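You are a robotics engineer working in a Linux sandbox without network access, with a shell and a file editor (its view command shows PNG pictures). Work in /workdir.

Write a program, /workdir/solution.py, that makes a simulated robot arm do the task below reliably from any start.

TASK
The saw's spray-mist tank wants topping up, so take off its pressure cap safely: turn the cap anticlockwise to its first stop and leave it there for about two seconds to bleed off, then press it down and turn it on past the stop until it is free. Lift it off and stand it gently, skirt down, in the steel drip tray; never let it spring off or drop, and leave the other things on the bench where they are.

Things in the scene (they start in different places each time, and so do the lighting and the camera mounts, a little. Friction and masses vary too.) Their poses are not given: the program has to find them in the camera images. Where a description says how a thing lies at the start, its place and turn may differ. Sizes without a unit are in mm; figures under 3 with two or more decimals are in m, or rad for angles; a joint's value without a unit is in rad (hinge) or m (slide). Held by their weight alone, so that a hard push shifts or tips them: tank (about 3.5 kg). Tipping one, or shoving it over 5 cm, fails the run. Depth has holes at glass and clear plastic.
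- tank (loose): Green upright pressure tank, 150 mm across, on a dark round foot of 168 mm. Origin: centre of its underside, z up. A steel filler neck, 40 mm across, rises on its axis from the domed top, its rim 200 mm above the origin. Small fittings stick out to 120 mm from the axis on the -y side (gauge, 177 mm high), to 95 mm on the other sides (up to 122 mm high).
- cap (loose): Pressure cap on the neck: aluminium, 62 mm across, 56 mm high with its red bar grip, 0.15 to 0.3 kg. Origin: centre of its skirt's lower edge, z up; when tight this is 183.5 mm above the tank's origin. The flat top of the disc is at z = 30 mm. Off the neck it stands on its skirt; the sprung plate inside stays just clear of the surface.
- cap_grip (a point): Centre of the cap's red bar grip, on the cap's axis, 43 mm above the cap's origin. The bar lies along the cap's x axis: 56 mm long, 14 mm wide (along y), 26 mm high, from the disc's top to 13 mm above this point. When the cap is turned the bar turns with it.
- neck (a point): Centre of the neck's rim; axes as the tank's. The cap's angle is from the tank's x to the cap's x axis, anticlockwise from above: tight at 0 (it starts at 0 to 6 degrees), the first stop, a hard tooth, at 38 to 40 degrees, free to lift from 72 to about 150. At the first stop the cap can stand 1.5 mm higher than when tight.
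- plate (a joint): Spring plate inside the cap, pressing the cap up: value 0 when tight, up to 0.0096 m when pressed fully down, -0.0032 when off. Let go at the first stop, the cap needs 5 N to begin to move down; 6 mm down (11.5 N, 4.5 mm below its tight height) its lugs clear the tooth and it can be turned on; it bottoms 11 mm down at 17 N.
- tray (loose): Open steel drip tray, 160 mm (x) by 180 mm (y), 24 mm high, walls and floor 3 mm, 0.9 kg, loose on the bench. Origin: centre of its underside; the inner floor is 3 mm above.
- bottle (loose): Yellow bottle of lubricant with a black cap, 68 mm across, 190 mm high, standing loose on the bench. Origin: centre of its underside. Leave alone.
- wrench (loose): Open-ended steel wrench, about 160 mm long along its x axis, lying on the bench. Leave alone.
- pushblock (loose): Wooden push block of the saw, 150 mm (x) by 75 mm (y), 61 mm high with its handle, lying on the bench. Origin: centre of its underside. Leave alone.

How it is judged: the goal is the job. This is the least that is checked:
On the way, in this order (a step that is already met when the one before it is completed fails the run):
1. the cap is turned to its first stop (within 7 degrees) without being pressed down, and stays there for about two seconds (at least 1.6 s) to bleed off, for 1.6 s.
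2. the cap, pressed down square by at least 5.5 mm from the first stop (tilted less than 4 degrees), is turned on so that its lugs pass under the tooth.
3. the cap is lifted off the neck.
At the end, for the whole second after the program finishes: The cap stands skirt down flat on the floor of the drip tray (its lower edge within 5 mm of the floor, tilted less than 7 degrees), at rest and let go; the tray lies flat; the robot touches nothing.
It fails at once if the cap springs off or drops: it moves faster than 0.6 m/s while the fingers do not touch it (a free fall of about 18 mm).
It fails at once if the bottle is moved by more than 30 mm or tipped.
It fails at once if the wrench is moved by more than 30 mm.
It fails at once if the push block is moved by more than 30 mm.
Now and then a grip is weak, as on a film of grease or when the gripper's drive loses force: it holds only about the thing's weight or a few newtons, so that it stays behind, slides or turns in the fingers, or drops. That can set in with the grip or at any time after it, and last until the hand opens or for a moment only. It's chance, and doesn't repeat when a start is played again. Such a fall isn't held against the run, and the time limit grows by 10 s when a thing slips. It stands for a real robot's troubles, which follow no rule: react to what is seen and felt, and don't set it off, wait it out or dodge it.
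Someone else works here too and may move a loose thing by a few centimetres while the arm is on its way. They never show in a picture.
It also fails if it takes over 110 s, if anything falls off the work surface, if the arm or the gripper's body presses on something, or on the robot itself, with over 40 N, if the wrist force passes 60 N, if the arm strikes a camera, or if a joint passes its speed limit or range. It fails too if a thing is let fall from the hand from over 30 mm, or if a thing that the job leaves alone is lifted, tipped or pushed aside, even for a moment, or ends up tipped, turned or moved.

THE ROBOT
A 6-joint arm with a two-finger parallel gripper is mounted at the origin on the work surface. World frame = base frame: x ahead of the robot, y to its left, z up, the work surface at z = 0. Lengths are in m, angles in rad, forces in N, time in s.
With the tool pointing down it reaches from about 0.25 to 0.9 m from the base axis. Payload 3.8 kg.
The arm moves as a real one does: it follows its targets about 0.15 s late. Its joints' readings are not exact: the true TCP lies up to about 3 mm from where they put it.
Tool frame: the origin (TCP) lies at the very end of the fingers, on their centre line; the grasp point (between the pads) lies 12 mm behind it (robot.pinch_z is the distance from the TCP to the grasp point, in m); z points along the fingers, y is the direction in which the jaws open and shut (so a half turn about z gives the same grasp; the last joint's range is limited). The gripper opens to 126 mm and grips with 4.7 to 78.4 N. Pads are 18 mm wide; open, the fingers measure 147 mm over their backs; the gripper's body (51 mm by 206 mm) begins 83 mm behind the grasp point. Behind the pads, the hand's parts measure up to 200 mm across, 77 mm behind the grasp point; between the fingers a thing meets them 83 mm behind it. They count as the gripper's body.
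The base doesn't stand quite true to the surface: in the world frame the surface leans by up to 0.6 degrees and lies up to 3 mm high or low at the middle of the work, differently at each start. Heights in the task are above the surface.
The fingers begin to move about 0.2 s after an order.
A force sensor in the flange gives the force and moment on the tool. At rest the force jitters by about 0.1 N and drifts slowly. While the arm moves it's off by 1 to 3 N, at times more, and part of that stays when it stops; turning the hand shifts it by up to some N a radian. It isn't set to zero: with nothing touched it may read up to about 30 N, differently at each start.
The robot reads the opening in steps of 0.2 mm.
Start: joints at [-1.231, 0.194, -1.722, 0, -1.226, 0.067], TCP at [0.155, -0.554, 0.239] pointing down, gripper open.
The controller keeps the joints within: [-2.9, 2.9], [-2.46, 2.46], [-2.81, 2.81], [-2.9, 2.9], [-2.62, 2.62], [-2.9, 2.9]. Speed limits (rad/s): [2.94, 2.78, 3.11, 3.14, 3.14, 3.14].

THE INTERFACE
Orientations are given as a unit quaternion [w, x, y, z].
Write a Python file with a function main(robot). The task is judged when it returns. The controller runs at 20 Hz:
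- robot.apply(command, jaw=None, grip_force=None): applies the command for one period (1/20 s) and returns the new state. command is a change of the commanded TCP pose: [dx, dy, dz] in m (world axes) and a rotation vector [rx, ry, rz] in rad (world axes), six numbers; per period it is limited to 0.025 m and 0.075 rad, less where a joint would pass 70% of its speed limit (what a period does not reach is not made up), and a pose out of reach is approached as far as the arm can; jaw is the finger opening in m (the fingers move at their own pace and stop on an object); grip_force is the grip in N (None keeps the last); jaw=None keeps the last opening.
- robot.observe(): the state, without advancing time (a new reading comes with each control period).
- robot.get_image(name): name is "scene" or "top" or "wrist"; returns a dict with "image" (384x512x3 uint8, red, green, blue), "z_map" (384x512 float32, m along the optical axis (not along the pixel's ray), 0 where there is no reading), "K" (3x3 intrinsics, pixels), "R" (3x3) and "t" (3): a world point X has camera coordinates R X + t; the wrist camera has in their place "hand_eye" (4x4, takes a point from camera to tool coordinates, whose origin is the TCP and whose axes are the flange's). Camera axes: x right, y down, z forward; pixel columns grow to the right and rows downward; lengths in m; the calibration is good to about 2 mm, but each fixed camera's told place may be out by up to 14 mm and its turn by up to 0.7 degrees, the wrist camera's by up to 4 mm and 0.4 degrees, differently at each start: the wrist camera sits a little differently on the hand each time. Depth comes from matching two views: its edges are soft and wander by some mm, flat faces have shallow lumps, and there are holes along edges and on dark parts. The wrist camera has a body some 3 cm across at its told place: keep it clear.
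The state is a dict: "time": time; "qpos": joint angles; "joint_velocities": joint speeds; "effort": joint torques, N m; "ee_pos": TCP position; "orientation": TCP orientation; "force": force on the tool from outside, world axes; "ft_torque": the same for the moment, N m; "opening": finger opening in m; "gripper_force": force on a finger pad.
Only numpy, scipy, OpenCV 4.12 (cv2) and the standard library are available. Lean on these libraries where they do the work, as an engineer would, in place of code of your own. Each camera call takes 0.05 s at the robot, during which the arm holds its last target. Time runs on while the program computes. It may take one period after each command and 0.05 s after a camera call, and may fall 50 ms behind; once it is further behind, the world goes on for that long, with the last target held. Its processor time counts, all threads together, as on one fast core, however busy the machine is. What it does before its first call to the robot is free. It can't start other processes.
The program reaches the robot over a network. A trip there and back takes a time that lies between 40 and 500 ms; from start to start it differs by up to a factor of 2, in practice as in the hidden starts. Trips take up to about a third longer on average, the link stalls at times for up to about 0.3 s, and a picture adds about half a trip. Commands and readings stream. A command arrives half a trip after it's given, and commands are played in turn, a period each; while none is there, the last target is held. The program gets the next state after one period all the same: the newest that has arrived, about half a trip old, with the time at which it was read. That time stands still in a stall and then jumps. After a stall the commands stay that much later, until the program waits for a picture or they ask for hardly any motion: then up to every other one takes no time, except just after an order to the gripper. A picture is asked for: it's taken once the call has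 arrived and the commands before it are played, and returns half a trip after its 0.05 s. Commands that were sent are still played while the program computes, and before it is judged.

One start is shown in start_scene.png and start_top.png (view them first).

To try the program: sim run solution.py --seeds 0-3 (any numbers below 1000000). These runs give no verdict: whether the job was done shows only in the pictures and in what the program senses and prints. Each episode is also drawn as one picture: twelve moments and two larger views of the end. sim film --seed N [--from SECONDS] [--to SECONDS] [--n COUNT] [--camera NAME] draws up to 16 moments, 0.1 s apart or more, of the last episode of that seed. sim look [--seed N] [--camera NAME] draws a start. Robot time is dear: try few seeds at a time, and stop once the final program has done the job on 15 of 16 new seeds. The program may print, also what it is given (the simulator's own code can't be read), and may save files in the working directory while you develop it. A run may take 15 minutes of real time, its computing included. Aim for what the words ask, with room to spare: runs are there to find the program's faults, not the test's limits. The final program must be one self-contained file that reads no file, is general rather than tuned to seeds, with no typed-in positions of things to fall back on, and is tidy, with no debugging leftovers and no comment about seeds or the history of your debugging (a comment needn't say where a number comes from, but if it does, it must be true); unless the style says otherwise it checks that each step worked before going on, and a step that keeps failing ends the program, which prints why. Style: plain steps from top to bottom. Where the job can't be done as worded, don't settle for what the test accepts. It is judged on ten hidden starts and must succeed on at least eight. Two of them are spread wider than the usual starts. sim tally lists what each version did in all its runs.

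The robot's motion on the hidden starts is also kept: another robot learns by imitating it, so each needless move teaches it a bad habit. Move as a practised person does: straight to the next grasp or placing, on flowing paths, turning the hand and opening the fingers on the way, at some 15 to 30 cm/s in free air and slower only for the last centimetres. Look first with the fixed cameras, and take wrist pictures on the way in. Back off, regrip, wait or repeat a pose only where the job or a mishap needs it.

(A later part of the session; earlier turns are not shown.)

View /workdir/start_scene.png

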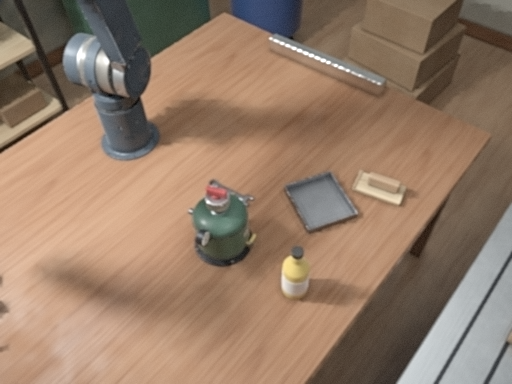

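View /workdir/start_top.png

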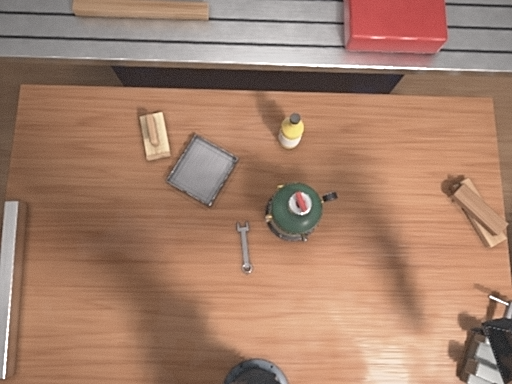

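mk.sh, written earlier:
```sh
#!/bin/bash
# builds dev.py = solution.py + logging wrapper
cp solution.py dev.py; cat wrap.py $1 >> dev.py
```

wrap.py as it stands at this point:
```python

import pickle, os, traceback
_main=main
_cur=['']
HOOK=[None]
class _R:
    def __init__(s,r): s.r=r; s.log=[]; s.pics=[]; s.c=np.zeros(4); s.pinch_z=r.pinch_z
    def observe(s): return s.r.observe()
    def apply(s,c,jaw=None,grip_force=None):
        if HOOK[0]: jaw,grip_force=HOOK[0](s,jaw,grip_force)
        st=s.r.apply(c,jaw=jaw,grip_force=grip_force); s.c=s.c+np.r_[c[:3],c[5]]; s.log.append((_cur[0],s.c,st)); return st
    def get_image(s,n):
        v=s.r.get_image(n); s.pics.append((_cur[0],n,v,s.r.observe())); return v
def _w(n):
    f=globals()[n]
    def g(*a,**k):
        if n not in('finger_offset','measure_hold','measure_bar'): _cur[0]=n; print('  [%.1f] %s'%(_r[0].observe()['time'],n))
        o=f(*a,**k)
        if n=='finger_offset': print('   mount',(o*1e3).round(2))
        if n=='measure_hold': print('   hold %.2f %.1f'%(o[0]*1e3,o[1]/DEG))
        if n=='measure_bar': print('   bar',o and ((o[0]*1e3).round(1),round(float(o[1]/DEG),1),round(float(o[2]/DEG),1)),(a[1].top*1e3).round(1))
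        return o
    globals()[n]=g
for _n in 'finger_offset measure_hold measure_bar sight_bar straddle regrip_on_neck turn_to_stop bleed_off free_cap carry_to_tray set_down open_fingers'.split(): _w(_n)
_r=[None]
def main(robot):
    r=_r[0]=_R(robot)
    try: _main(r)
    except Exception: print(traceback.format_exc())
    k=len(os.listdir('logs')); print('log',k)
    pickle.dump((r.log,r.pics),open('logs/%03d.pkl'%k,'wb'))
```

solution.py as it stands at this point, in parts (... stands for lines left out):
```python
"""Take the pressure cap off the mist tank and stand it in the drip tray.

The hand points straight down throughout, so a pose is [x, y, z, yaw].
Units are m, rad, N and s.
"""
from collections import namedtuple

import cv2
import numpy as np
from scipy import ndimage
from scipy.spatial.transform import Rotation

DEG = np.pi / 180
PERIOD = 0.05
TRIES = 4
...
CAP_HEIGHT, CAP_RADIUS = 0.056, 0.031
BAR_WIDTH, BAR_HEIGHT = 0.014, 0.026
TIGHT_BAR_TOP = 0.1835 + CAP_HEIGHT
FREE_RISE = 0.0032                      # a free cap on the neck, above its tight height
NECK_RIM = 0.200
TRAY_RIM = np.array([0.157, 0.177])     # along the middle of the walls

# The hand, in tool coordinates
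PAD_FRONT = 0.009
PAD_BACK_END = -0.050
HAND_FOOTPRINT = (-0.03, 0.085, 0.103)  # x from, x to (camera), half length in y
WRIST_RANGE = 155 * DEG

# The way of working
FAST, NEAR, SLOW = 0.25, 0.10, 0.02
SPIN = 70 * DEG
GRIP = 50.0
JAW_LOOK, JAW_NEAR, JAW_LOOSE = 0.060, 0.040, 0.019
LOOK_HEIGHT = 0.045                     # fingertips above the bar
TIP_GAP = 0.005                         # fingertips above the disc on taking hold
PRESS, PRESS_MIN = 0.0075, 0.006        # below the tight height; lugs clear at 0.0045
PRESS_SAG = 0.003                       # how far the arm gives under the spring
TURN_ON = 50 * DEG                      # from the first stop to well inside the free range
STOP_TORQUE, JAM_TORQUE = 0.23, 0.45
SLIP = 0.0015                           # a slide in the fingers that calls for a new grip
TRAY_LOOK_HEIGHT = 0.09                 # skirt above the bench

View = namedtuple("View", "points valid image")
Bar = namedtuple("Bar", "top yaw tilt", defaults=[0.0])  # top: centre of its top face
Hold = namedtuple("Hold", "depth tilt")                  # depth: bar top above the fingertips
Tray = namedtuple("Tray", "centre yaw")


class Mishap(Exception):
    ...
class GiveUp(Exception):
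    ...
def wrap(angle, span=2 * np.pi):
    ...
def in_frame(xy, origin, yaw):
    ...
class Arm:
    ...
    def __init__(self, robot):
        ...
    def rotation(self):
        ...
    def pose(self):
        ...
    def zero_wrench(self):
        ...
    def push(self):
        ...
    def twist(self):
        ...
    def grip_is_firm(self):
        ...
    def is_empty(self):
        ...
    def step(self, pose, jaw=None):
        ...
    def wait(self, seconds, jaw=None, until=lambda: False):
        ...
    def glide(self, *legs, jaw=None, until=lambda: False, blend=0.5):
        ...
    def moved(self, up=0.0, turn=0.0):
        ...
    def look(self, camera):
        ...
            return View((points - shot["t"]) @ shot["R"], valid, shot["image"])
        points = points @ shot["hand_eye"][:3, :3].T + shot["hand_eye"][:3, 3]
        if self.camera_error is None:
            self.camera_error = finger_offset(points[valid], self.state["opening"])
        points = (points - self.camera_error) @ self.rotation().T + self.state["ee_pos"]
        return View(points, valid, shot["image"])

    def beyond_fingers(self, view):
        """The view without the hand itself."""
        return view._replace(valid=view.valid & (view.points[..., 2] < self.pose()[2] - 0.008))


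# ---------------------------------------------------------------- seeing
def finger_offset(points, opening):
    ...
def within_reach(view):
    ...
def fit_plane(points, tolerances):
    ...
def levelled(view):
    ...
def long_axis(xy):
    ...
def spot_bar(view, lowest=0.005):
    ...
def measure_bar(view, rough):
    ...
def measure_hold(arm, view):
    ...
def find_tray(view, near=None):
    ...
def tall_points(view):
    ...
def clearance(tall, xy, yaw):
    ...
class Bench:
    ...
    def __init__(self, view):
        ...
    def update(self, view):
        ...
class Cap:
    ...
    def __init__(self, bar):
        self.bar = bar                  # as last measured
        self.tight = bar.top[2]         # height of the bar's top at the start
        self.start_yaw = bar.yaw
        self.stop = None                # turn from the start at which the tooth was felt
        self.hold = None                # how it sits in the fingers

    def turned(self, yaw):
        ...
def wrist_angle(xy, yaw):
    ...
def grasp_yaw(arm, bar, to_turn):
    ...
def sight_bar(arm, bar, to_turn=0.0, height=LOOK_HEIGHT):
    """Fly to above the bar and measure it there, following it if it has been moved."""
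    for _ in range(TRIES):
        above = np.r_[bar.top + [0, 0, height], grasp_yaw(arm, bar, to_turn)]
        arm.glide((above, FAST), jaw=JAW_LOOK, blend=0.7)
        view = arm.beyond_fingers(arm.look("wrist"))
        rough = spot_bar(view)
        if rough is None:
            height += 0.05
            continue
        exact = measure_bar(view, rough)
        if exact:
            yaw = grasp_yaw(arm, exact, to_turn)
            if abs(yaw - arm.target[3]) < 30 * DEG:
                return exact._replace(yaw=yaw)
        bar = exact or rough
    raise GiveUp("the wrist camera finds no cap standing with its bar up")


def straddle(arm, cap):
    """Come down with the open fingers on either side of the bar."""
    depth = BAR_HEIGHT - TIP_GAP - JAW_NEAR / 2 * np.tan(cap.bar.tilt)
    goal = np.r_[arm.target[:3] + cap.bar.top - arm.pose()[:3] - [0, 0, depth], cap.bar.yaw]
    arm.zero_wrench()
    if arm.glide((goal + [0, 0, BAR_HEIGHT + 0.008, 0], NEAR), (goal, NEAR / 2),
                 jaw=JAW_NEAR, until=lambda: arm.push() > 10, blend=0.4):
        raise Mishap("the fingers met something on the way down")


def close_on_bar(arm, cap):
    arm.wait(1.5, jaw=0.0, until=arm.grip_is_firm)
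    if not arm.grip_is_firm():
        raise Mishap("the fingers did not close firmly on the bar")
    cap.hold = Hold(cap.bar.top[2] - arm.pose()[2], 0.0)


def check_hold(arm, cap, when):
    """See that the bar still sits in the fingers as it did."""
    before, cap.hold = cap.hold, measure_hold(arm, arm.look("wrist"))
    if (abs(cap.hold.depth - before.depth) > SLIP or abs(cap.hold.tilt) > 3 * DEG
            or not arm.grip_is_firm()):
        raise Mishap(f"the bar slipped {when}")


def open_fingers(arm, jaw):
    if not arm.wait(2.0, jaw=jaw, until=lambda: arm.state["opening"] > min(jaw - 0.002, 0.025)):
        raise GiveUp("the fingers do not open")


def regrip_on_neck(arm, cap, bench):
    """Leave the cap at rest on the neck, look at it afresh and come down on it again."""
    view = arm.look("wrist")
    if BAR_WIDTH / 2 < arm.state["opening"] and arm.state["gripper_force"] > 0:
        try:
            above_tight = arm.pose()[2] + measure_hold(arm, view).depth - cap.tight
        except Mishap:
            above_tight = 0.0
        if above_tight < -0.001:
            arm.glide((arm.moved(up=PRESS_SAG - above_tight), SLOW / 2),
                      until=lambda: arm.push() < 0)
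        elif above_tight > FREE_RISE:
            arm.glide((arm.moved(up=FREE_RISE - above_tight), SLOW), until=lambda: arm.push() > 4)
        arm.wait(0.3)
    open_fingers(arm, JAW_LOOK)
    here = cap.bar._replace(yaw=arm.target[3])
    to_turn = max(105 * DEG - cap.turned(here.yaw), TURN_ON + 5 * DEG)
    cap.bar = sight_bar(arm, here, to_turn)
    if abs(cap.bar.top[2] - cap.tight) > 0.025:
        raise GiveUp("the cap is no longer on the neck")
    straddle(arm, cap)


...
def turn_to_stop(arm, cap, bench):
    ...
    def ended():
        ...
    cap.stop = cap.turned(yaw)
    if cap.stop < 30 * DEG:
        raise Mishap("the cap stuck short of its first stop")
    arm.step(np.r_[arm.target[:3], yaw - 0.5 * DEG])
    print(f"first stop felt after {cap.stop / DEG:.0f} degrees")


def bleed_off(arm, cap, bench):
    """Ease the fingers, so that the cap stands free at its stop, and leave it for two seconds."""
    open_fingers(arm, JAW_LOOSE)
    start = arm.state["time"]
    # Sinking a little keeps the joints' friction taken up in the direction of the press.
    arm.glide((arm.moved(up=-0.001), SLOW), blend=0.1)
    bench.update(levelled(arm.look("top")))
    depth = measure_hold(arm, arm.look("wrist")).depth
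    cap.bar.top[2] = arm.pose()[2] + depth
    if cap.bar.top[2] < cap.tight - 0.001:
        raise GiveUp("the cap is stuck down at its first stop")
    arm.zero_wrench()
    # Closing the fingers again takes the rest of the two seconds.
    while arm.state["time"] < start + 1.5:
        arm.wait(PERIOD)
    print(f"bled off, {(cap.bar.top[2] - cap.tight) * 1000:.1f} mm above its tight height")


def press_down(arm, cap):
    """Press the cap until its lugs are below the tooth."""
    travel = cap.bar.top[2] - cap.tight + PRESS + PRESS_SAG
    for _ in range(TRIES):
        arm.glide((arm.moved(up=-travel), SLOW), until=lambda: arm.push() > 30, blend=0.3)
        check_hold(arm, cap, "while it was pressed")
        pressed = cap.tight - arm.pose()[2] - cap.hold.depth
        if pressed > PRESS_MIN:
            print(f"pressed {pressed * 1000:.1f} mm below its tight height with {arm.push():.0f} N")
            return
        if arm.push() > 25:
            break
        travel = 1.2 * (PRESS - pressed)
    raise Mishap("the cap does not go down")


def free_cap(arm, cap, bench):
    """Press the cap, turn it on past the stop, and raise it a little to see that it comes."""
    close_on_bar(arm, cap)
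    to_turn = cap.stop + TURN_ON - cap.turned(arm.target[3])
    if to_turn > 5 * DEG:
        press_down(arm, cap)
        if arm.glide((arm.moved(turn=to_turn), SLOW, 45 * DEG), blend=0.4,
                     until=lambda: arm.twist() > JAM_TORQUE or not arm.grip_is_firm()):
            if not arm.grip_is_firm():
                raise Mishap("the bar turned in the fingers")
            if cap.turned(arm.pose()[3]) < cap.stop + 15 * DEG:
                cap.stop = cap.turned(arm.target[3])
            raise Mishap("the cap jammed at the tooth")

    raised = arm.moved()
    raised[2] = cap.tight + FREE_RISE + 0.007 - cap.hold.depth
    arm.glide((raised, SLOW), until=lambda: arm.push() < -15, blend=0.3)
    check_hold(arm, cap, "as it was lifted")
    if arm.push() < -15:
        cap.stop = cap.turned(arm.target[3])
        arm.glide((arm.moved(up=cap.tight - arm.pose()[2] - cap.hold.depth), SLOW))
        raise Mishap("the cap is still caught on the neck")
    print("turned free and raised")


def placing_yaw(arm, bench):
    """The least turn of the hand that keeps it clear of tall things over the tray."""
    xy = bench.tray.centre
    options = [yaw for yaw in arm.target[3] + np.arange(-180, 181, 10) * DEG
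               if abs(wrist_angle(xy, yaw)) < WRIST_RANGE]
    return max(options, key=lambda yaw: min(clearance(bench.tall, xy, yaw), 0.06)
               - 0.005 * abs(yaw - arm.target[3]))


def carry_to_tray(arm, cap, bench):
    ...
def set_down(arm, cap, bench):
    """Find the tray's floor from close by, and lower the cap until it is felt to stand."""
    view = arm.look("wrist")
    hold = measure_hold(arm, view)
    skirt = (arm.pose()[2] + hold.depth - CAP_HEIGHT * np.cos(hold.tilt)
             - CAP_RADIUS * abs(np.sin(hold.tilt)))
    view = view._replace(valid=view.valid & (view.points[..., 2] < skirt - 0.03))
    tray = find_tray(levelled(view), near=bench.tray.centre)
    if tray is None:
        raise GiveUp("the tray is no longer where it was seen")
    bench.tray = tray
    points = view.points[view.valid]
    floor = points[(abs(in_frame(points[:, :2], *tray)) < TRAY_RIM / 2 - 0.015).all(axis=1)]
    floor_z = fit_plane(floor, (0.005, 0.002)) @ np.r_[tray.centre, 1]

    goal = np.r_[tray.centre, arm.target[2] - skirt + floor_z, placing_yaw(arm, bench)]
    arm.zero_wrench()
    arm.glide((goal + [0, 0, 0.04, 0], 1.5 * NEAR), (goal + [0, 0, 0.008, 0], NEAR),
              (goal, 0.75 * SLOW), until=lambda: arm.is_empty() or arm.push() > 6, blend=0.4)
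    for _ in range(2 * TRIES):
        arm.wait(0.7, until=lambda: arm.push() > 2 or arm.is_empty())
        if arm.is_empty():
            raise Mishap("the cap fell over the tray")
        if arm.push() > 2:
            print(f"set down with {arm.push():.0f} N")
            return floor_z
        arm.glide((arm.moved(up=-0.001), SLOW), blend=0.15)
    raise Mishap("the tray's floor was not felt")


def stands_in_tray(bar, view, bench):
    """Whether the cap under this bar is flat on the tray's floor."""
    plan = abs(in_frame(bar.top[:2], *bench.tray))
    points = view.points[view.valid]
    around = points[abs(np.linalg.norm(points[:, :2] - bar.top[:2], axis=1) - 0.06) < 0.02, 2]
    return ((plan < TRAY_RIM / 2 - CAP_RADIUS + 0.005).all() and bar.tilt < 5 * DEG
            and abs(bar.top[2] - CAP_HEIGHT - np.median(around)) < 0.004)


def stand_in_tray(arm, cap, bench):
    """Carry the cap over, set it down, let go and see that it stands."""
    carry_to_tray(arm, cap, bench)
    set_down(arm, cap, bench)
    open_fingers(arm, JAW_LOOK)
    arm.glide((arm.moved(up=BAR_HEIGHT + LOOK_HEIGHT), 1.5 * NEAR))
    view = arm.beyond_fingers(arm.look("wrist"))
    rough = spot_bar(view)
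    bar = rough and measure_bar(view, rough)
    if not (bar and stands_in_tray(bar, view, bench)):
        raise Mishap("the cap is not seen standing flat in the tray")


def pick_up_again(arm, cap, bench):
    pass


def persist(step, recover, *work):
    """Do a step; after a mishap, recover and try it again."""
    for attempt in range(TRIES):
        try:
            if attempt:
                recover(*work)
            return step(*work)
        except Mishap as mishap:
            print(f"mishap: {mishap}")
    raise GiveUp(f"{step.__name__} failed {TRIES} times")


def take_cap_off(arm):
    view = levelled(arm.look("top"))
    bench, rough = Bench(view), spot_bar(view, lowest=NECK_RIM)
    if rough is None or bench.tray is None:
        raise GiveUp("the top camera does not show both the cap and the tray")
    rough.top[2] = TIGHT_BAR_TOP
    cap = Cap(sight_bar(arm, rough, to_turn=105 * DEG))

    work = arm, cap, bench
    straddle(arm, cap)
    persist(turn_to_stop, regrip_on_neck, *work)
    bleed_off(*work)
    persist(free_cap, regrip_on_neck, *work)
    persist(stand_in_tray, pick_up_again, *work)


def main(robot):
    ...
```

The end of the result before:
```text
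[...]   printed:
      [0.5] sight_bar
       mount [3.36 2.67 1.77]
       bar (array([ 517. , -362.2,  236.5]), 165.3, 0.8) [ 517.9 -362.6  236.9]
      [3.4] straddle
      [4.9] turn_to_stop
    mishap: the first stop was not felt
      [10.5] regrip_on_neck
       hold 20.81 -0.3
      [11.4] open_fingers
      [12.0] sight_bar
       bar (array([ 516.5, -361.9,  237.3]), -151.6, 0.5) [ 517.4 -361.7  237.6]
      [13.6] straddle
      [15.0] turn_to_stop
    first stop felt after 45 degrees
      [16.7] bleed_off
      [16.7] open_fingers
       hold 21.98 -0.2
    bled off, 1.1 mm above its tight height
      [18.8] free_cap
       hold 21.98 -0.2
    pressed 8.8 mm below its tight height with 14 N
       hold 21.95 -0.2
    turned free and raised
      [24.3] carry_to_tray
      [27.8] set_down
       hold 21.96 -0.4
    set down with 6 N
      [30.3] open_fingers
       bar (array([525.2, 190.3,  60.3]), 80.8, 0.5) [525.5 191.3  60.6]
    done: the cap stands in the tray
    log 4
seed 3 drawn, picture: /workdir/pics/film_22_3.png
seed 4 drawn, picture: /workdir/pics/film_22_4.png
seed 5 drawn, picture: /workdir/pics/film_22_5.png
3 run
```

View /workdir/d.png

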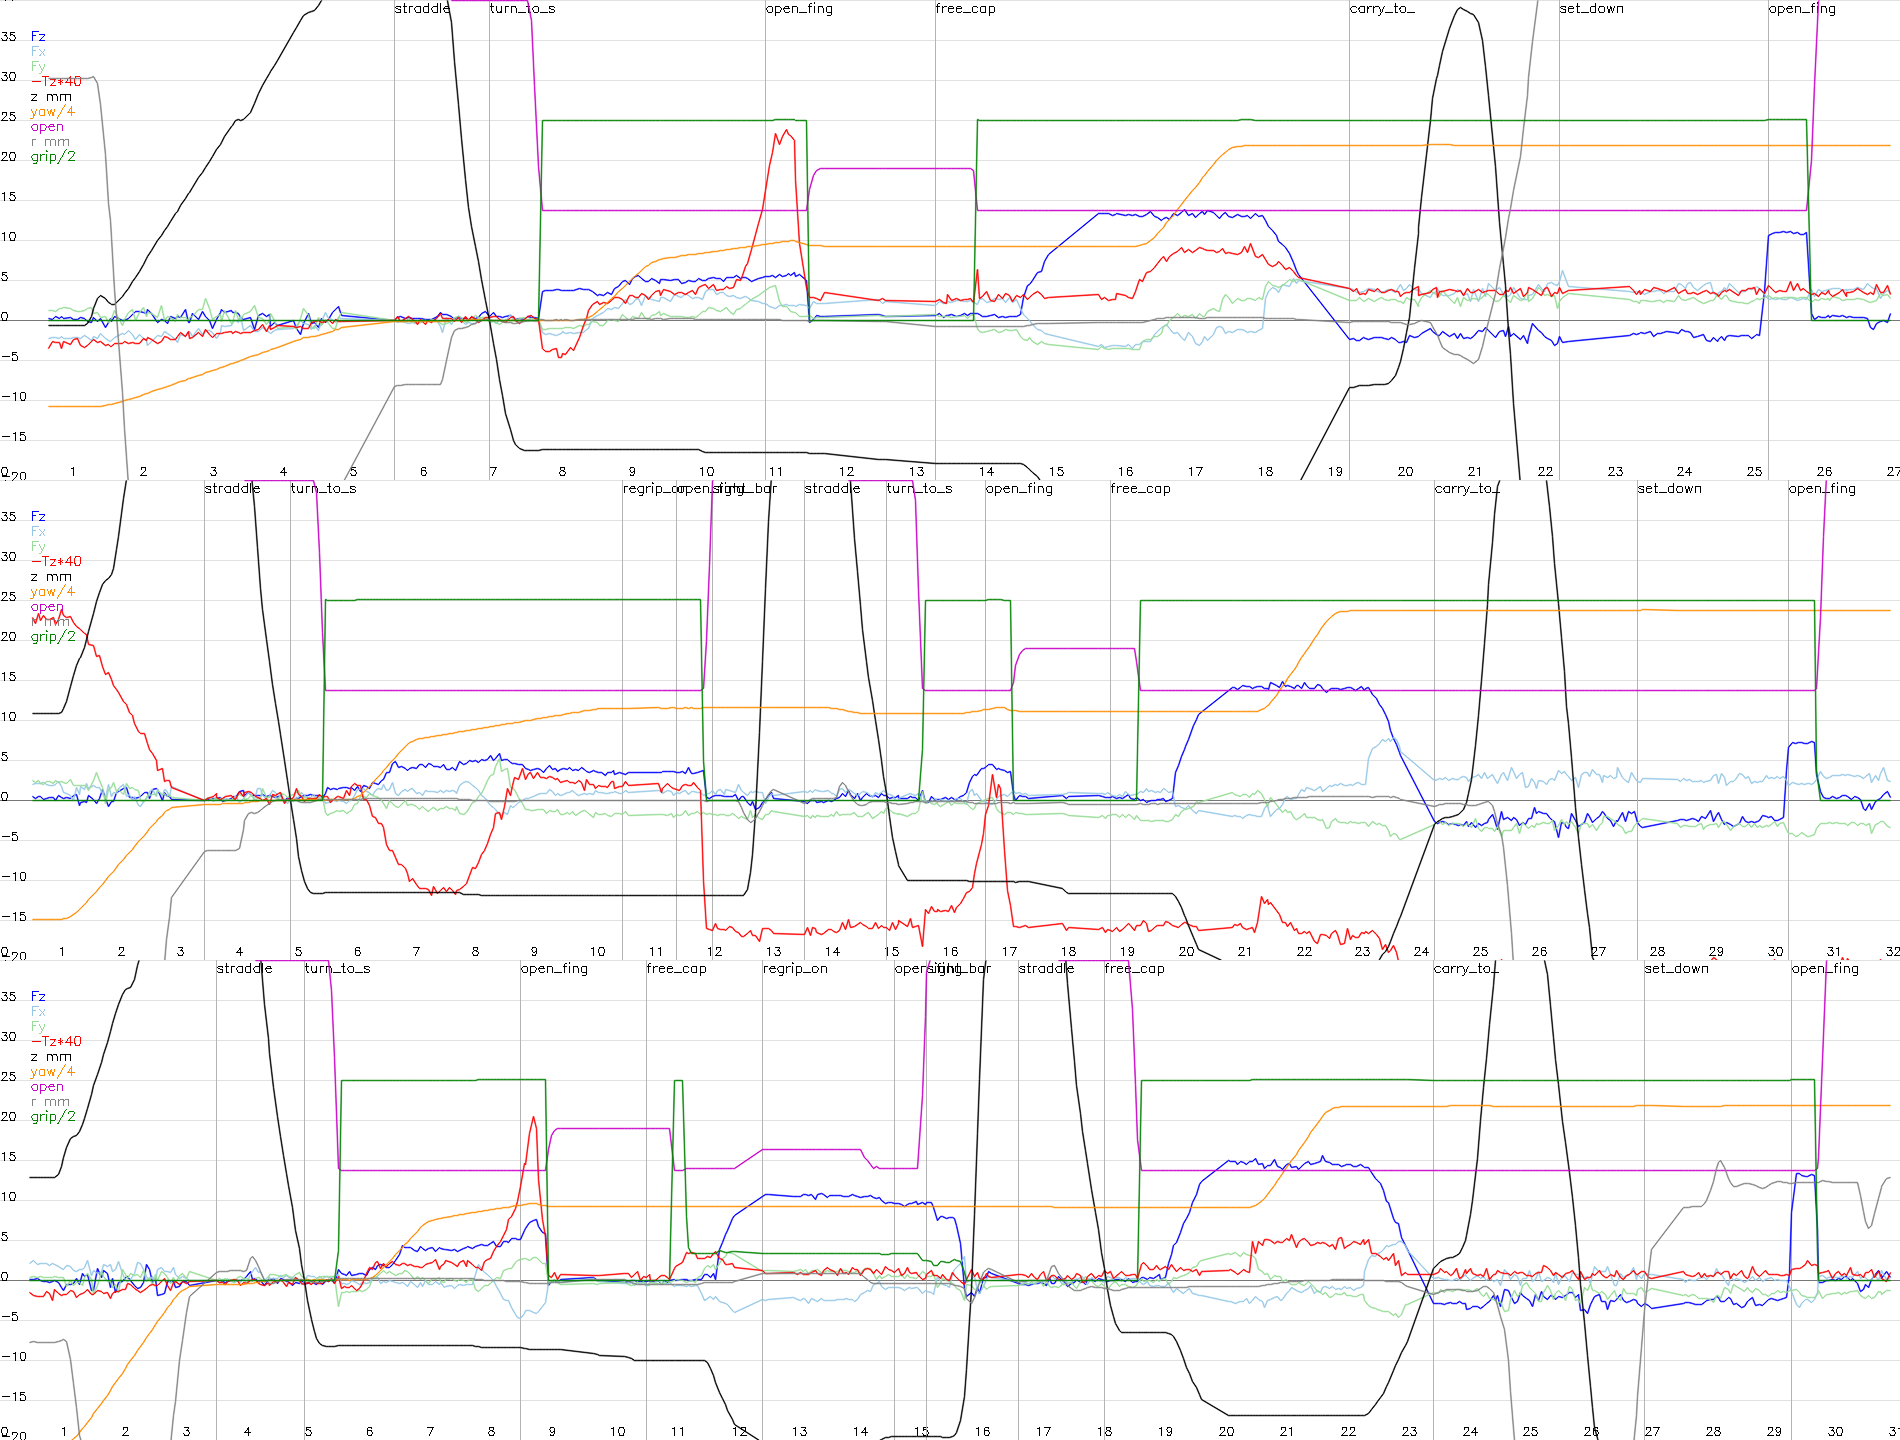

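```bash
cd /workdir; python3 - <<'E'
s=open('solution.py').read()
def rep(a,b):
    global s
    assert s.count(a)==1,a
    s=s.replace(a,b)
def between(a,b,new):
    global s
    i=s.index(a); j=s.index(b,i); s=s[:i]+new+s[j:]
rep('PAD_BACK_END = -0.050','PAD_BACK_END = -0.049')
rep('STOP_TORQUE, JAM_TORQUE = 0.23, 0.45\n','STOP_RISE, JAM_TORQUE = 0.12, 0.45      # N m\n')
rep('TRAY_LOOK_HEIGHT = 0.09                 # skirt above the bench\n','''TRAY_LOOK_HEIGHT = 0.09                 # skirt above the bench
SEARCH_HEIGHT = 0.27                    # fingertips above all that stands on the bench
''')
between('    def beyond_fingers','# -----','''    def without_hand(self, view):
        offset = view.points - self.state["ee_pos"]
        hand = (offset[..., 2] > -0.008) & (np.hypot(offset[..., 0], offset[..., 1]) < 0.12)
        return view._replace(valid=view.valid & ~hand)


''')
s=s.replace('beyond_fingers','without_hand')
between('def straddle','def check_hold','''def take_hold(arm, cap):
    """Come down astride the bar, unless already there, and close on it."""
    if arm.pose()[2] > cap.bar.top[2]:
        depth = BAR_HEIGHT - TIP_GAP - JAW_NEAR / 2 * np.tan(cap.bar.tilt)
        goal = np.r_[arm.target[:3] + cap.bar.top - arm.pose()[:3] - [0, 0, depth], cap.bar.yaw]
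        arm.zero_wrench()
        if arm.glide((goal + [0, 0, BAR_HEIGHT + 0.008, 0], NEAR), (goal, NEAR / 2),
                     jaw=JAW_NEAR, until=lambda: arm.push() > 10, blend=0.4):
            raise Mishap("the fingers met something on the way down")
    if not arm.wait(1.8, jaw=0.0, until=arm.grip_is_firm):
        raise Mishap("the fingers did not close firmly on the bar")
    cap.hold = Hold(cap.bar.top[2] - arm.pose()[2], 0.0)


''')
between('def regrip_on_neck','def bleed_off','''def back_off_neck(arm, cap, bench):
    """Bring the cap to rest on the neck, let go of it and look at it afresh."""
    view = arm.look("wrist")
    if arm.push() > 2:
        arm.glide((arm.moved(up=0.025), 0.008), until=lambda: arm.push() < 2, blend=0.2)
    elif arm.state["gripper_force"] > 0:
        with suppress(Mishap):
            raised = arm.pose()[2] + measure_hold(arm, view).depth - cap.tight - FREE_RISE
            if raised > 0:
                arm.glide((arm.moved(up=-raised), SLOW), until=lambda: arm.push() > 4)
    arm.wait(0.4)
    open_fingers(arm, JAW_LOOK)
    arm.glide((arm.moved(up=cap.bar.top[2] + LOOK_HEIGHT - arm.target[2]), NEAR))
    to_turn = max(cap.stop + TURN_ON + 10 * DEG - cap.turned(arm.target[3]), 0)
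    cap.bar = sight_bar(arm, cap.bar._replace(yaw=arm.target[3]), to_turn)
    if abs(cap.bar.top[2] - cap.tight) > 0.025:
        raise GiveUp("the cap is no longer on the neck")


def find_fallen_cap(arm, cap, bench):
    """Rise clear, find where the cap has come to rest, and look at it from above."""
    cap.hold = None
    arm.glide((arm.moved(up=max(SEARCH_HEIGHT - arm.target[2], 0)), FAST), jaw=JAW_LOOK)
    for camera in ("wrist", "top", "scene"):
        rough = spot_bar(arm.without_hand(arm.look(camera)))
        if rough:
            cap.bar = sight_bar(arm, rough, height=max(SEARCH_HEIGHT - rough.top[2], LOOK_HEIGHT))
            return
    raise GiveUp("the cap has fallen, and no camera shows its bar")


# ---------------------------------------------------------------- the steps

def turn_to_stop(arm, cap, bench):
    """Turn the cap until the tooth is felt: briskly as far as it is sure to go, then slowly."""
    take_hold(arm, cap)
    start = cap.turned(arm.target[3])
    near_stop = arm.moved(turn=max(30 * DEG - start, 0))
    past_stop = arm.moved(turn=max(46 * DEG - start, 8 * DEG))
    angles, twists = [], []

    def ended():
        # The sensor drifts as the hand turns, so the tooth is told by a rise within a few degrees.
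        angles.append(cap.turned(arm.pose()[3]))
        twists.append(arm.twist())
        before = np.array(twists)[abs(angles[-1] - 4 * DEG - np.array(angles)) < 1.5 * DEG]
        if angles[-1] > max(start + 7 * DEG, 30 * DEG) and len(before):
            tooth = twists[-1] - np.median(before) > STOP_RISE
        else:
            tooth = angles[-1] > 30 * DEG and twists[-1] > 2 * STOP_RISE
        return tooth or not arm.grip_is_firm()

    if not (arm.glide((near_stop, SLOW, 35 * DEG), (past_stop, SLOW, 5 * DEG),
                      until=ended, blend=0.3) or arm.wait(0.6, until=ended)):
        raise Mishap("the first stop was not felt")
    if not arm.grip_is_firm():
        raise Mishap("the grip gave way in the first turn")
    cap.stop = angles[-1]
    arm.step(np.r_[arm.target[:3], arm.pose()[3] - 0.5 * DEG])
    print(f"first stop felt after {cap.stop / DEG:.0f} degrees")


''')
rep('self.stop = None                # turn from the start at which the tooth was felt','self.stop = 40 * DEG            # turn from the start to the tooth; at most, until felt')
rep('self.hold = None                # how it sits in the fingers','self.hold = None                # how it sits in the fingers; None once it has fallen')
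rep('cap.tight - 0.001:','cap.tight - 0.002:')
rep('''        arm.glide((arm.moved(up=-travel), SLOW), until=lambda: arm.push() > 30, blend=0.3)
''','''        arm.glide((arm.moved(up=-travel), SLOW), blend=0.3,
                  until=lambda: arm.push() > 30 or not arm.grip_is_firm())
''')
between('def free_cap','def placing_yaw','''def turn_past_stop(arm, cap, to_turn):
    """Turn the pressed cap under the tooth and on into its free range."""
    def hindered():
        at_tooth = cap.turned(arm.pose()[3]) < cap.stop + 15 * DEG
        return (at_tooth and arm.twist() > JAM_TORQUE) or not arm.grip_is_firm()

    if arm.glide((arm.moved(turn=to_turn), SLOW, 45 * DEG), until=hindered, blend=0.4):
        if not arm.grip_is_firm():
            raise Mishap("the grip gave way in the second turn")
        cap.stop = cap.turned(arm.target[3])
        raise Mishap("the cap jammed at the tooth")


def raise_from_seat(arm, cap):
    """Let the spring out and raise the cap a little, to see that it is free and well held."""
    raised = arm.moved()
    raised[2] = cap.tight + FREE_RISE + 0.007 - cap.hold.depth
    arm.glide((raised, SLOW), until=lambda: arm.push() < -15, blend=0.3)
    check_hold(arm, cap, "as it was lifted")
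    if arm.push() < -15:
        cap.stop = cap.turned(arm.target[3])
        arm.glide((arm.moved(up=cap.tight - arm.pose()[2] - cap.hold.depth), SLOW))
        raise Mishap("the cap is still caught on the neck")


def free_cap(arm, cap, bench):
    """Press the cap, turn it on past the stop and raise it."""
    take_hold(arm, cap)
    to_turn = cap.stop + TURN_ON - cap.turned(arm.target[3])
    if to_turn > 8 * DEG:
        press_down(arm, cap)
        turn_past_stop(arm, cap, to_turn)
    raise_from_seat(arm, cap)
    print("turned free and raised")


''')
between('    arm.glide((goal + [0, 0, 0.04, 0]','def persist','''    arm.glide((goal + [0, 0, 0.04, 0], 1.5 * NEAR), (goal + [0, 0, 0.008, 0], NEAR),
              (goal + [0, 0, 0.0015, 0], SLOW), (goal, SLOW / 5), blend=0.4,
              until=lambda: arm.is_empty() or arm.push() > 6)
    for _ in range(2 * TRIES):
        if arm.wait(0.7, until=lambda: arm.push() > 2 or arm.is_empty()):
            break
        arm.glide((arm.moved(up=-0.001), SLOW / 5), blend=0.15)
    else:
        raise GiveUp("the tray's floor was not felt")
    if arm.is_empty():
        raise Mishap("the cap fell over the tray")
    print("set down on the tray's floor")


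def seen_in_tray(arm, bench):
    """Whether the wrist camera shows the cap standing flat on the tray's floor."""
    view = levelled(arm.without_hand(arm.look("wrist")))
    bench.tray = find_tray(view, near=bench.tray.centre) or bench.tray
    rough = spot_bar(view)
    bar = rough and measure_bar(view, rough)
    return bool(bar and bar.tilt < 5 * DEG and abs(bar.top[2] - CAP_HEIGHT) < 0.007
                and (abs(in_frame(bar.top[:2], *bench.tray)) < TRAY_RIM / 2 - CAP_RADIUS / 2).all())


def stand_in_tray(arm, cap, bench):
    """Carry the cap over, set it down, let go and see that it stands."""
    if cap.hold is None:
        if seen_in_tray(arm, bench):
            return
        on_neck = cap.bar.top[2] > NECK_RIM
        if not on_neck and clearance(bench.tall, cap.bar.top[:2], cap.bar.yaw) < 0.005:
            raise GiveUp("the cap has fallen too close to a tall thing for the hand to reach it")
        take_hold(arm, cap)
    carry_to_tray(arm, cap, bench)
    set_down(arm, cap, bench)
    open_fingers(arm, JAW_LOOK)
    arm.glide((arm.moved(up=BAR_HEIGHT + LOOK_HEIGHT), 1.5 * NEAR))
    if not seen_in_tray(arm, bench):
        raise Mishap("the cap is not seen standing flat in the tray")


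''')
rep('''    straddle(arm, cap)
    persist(turn''','    persist(turn')
s=s.replace('regrip_on_neck','back_off_neck').replace('pick_up_again','find_fallen_cap')
rep('from collections import namedtuple\n','from collections import namedtuple\nfrom contextlib import suppress\n')
rep('to_turn=105 * DEG','to_turn=100 * DEG')
open('solution.py','w').write(s)
E
sed -i "s/straddle regrip_on_neck/take_hold back_off_neck find_fallen_cap press_down turn_past_stop raise_from_seat seen_in_tray/" wrap.py
sed -i "s/i0=.*/i0=[i for i,l in enumerate(log) if l[0]=='take_hold'][0]/; s/i1=.*/i1=int(np.argmax(g('gripper_force')>1))/" pl.py
./mk.sh; sim run dev.py --seeds 5-8 | grep -v "^ *\[.*\(open_f\|take_h\)"; python3 pl.py 6 7 8 9
```

View /workdir/d.png

```text
seed 5: ran (36.03 s, 0.5 s of it while the program computed)
  peaks (forces smoothed over 0.04 s; joint_speed as a share of its limit): {'wrist_N': 14.45, 'joint_speed': 0.25}
  printed:
      [0.5] sight_bar
       mount [3.28 2.55 1.03]
       bar (array([ 517. , -362.3,  235.8]), 165.2, 0.8) [ 518.  -362.7  236.1]
      [3.4] turn_to_stop
    first stop felt after 36 degrees
      [8.2] bleed_off
       hold 23.56 -0.2
    bled off, 1.1 mm above its tight height
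      [10.4] free_cap
      [10.9] press_down
       hold 25.12 -0.0
    mishap: the bar slipped while it was pressed
      [12.4] back_off_neck
      [17.9] sight_bar
       bar (array([ 516. , -361.7,  236.4]), -159.5, 0.8) [ 517.  -361.7  236.7]
      [19.2] free_cap
      [21.3] press_down
       hold 21.28 -0.4
    pressed 9.0 mm below its tight height with 14 N
      [22.7] turn_past_stop
      [24.2] raise_from_seat
       hold 21.24 -0.2
    turned free and raised
      [26.1] carry_to_tray
      [29.6] set_down
       hold 21.26 -0.1
    set down on the tray's floor
      [33.9] seen_in_tray
       bar (array([526.7, 191.6,  57.7]), 71.1, 0.3) [526.7 192.3  57.9]
    done: the cap stands in the tray
    log 8
seed 6: ran (27.28 s, 0.51 s of it while the program computed)
  peaks (forces smoothed over 0.04 s; joint_speed as a share of its limit): {'wrist_N': 16.76, 'joint_speed': 0.24}
  printed:
      [0.6] sight_bar
       mount [-0.15  2.6  -2.63]
       bar (array([473.1, 196. , 242.8]), 170.7, 0.4) [473.5 195.  243.1]
      [5.2] turn_to_stop
    first stop felt after 38 degrees
      [10.4] bleed_off
       hold 23.30 0.6
    bled off, 1.4 mm above its tight height
      [12.6] free_cap
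      [13.1] press_down
       hold 23.77 0.5
    pressed 8.0 mm below its tight height with 13 N
      [14.6] turn_past_stop
      [16.1] raise_from_seat
       hold 23.79 0.3
    turned free and raised
      [18.1] carry_to_tray
      [20.9] set_down
       hold 23.74 0.1
    set down on the tray's floor
      [25.1] seen_in_tray
       bar (array([ 549.6, -204.4,   58.1]), 78.8, 0.3) [ 549.8 -203.9   58.4]
    done: the cap stands in the tray
    log 7
seed 7: ran (39.53 s, 0.51 s of it while the program computed)
  peaks (forces smoothed over 0.04 s; joint_speed as a share of its limit): {'wrist_N': 37.03, 'joint_speed': 0.25}
  printed:
      [0.5] sight_bar
       mount [ 0.26  0.41 -1.59]
       bar (array([ 493.6, -194.1,  238.8]), 158.8, 0.8) [ 494.1 -194.8  239. ]
      [3.7] turn_to_stop
    mishap: the grip gave way in the first turn
      [6.3] back_off_neck
      [10.0] sight_bar
       bar (array([ 491.7, -194.4,  239.1]), 173.2, 0.8) [ 492.5 -195.1  239.4]
      [11.3] turn_to_stop
    mishap: the grip gave way in the first turn
      [13.7] back_off_neck
       hold 20.39 0.1
      [16.4] sight_bar
       bar (array([ 491.7, -195.7,  239.2]), 175.6, 0.7) [ 492.  -196.   239.5]
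      [17.7] turn_to_stop
    first stop felt after 39 degrees
      [22.6] bleed_off
       hold 23.64 -0.1
    bled off, 1.5 mm above its tight height
      [24.7] free_cap
      [25.3] press_down
       hold 23.60 0.1
    pressed 8.1 mm below its tight height with 14 N
      [26.8] turn_past_stop
      [28.3] raise_from_seat
       hold 23.62 -0.0
    turned free and raised
      [30.3] carry_to_tray
      [33.2] set_down
       hold 23.57 -0.2
    set down on the tray's floor
      [37.4] seen_in_tray
       bar (array([402.5, 196.3,  57.5]), 66.9, 0.6) [403.5 196.9  57.8]
    done: the cap stands in the tray
    log 9
seed 8: ran (26.75 s, 0.52 s of it while the program computed)
  peaks (forces smoothed over 0.04 s; joint_speed as a share of its limit): {'wrist_N': 17.82, 'joint_speed': 0.25}; upsets: ['tray was moved 16 mm at 20.3 s']
  printed:
      [0.6] sight_bar
       mount [-0.44  0.17 -1.53]
       bar (array([428.3, 193.4, 239.7]), -155.6, 0.3) [429.1 192.2 240. ]
      [5.0] turn_to_stop
    first stop felt after 35 degrees
      [9.7] bleed_off
       hold 23.03 0.6
    bled off, 1.0 mm above its tight height
      [11.8] free_cap
      [12.4] press_down
       hold 23.03 0.9
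    pressed 8.9 mm below its tight height with 15 N
      [13.8] turn_past_stop
      [15.3] raise_from_seat
       hold 23.02 0.5
    turned free and raised
      [17.3] carry_to_tray
      [20.4] set_down
       hold 22.98 0.5
    set down on the tray's floor
      [24.6] seen_in_tray
       bar (array([ 460. , -264.2,   57.5]), 108.9, 0.4) [ 460.3 -264.    57.9]
    done: the cap stands in the tray
    log 6
seed 5 drawn, picture: /workdir/pics/film_26_5.png
seed 6 drawn, picture: /workdir/pics/film_26_6.png
seed 7 drawn, picture: /workdir/pics/film_26_7.png
seed 8 drawn, picture: /workdir/pics/film_26_8.png
4 run
```

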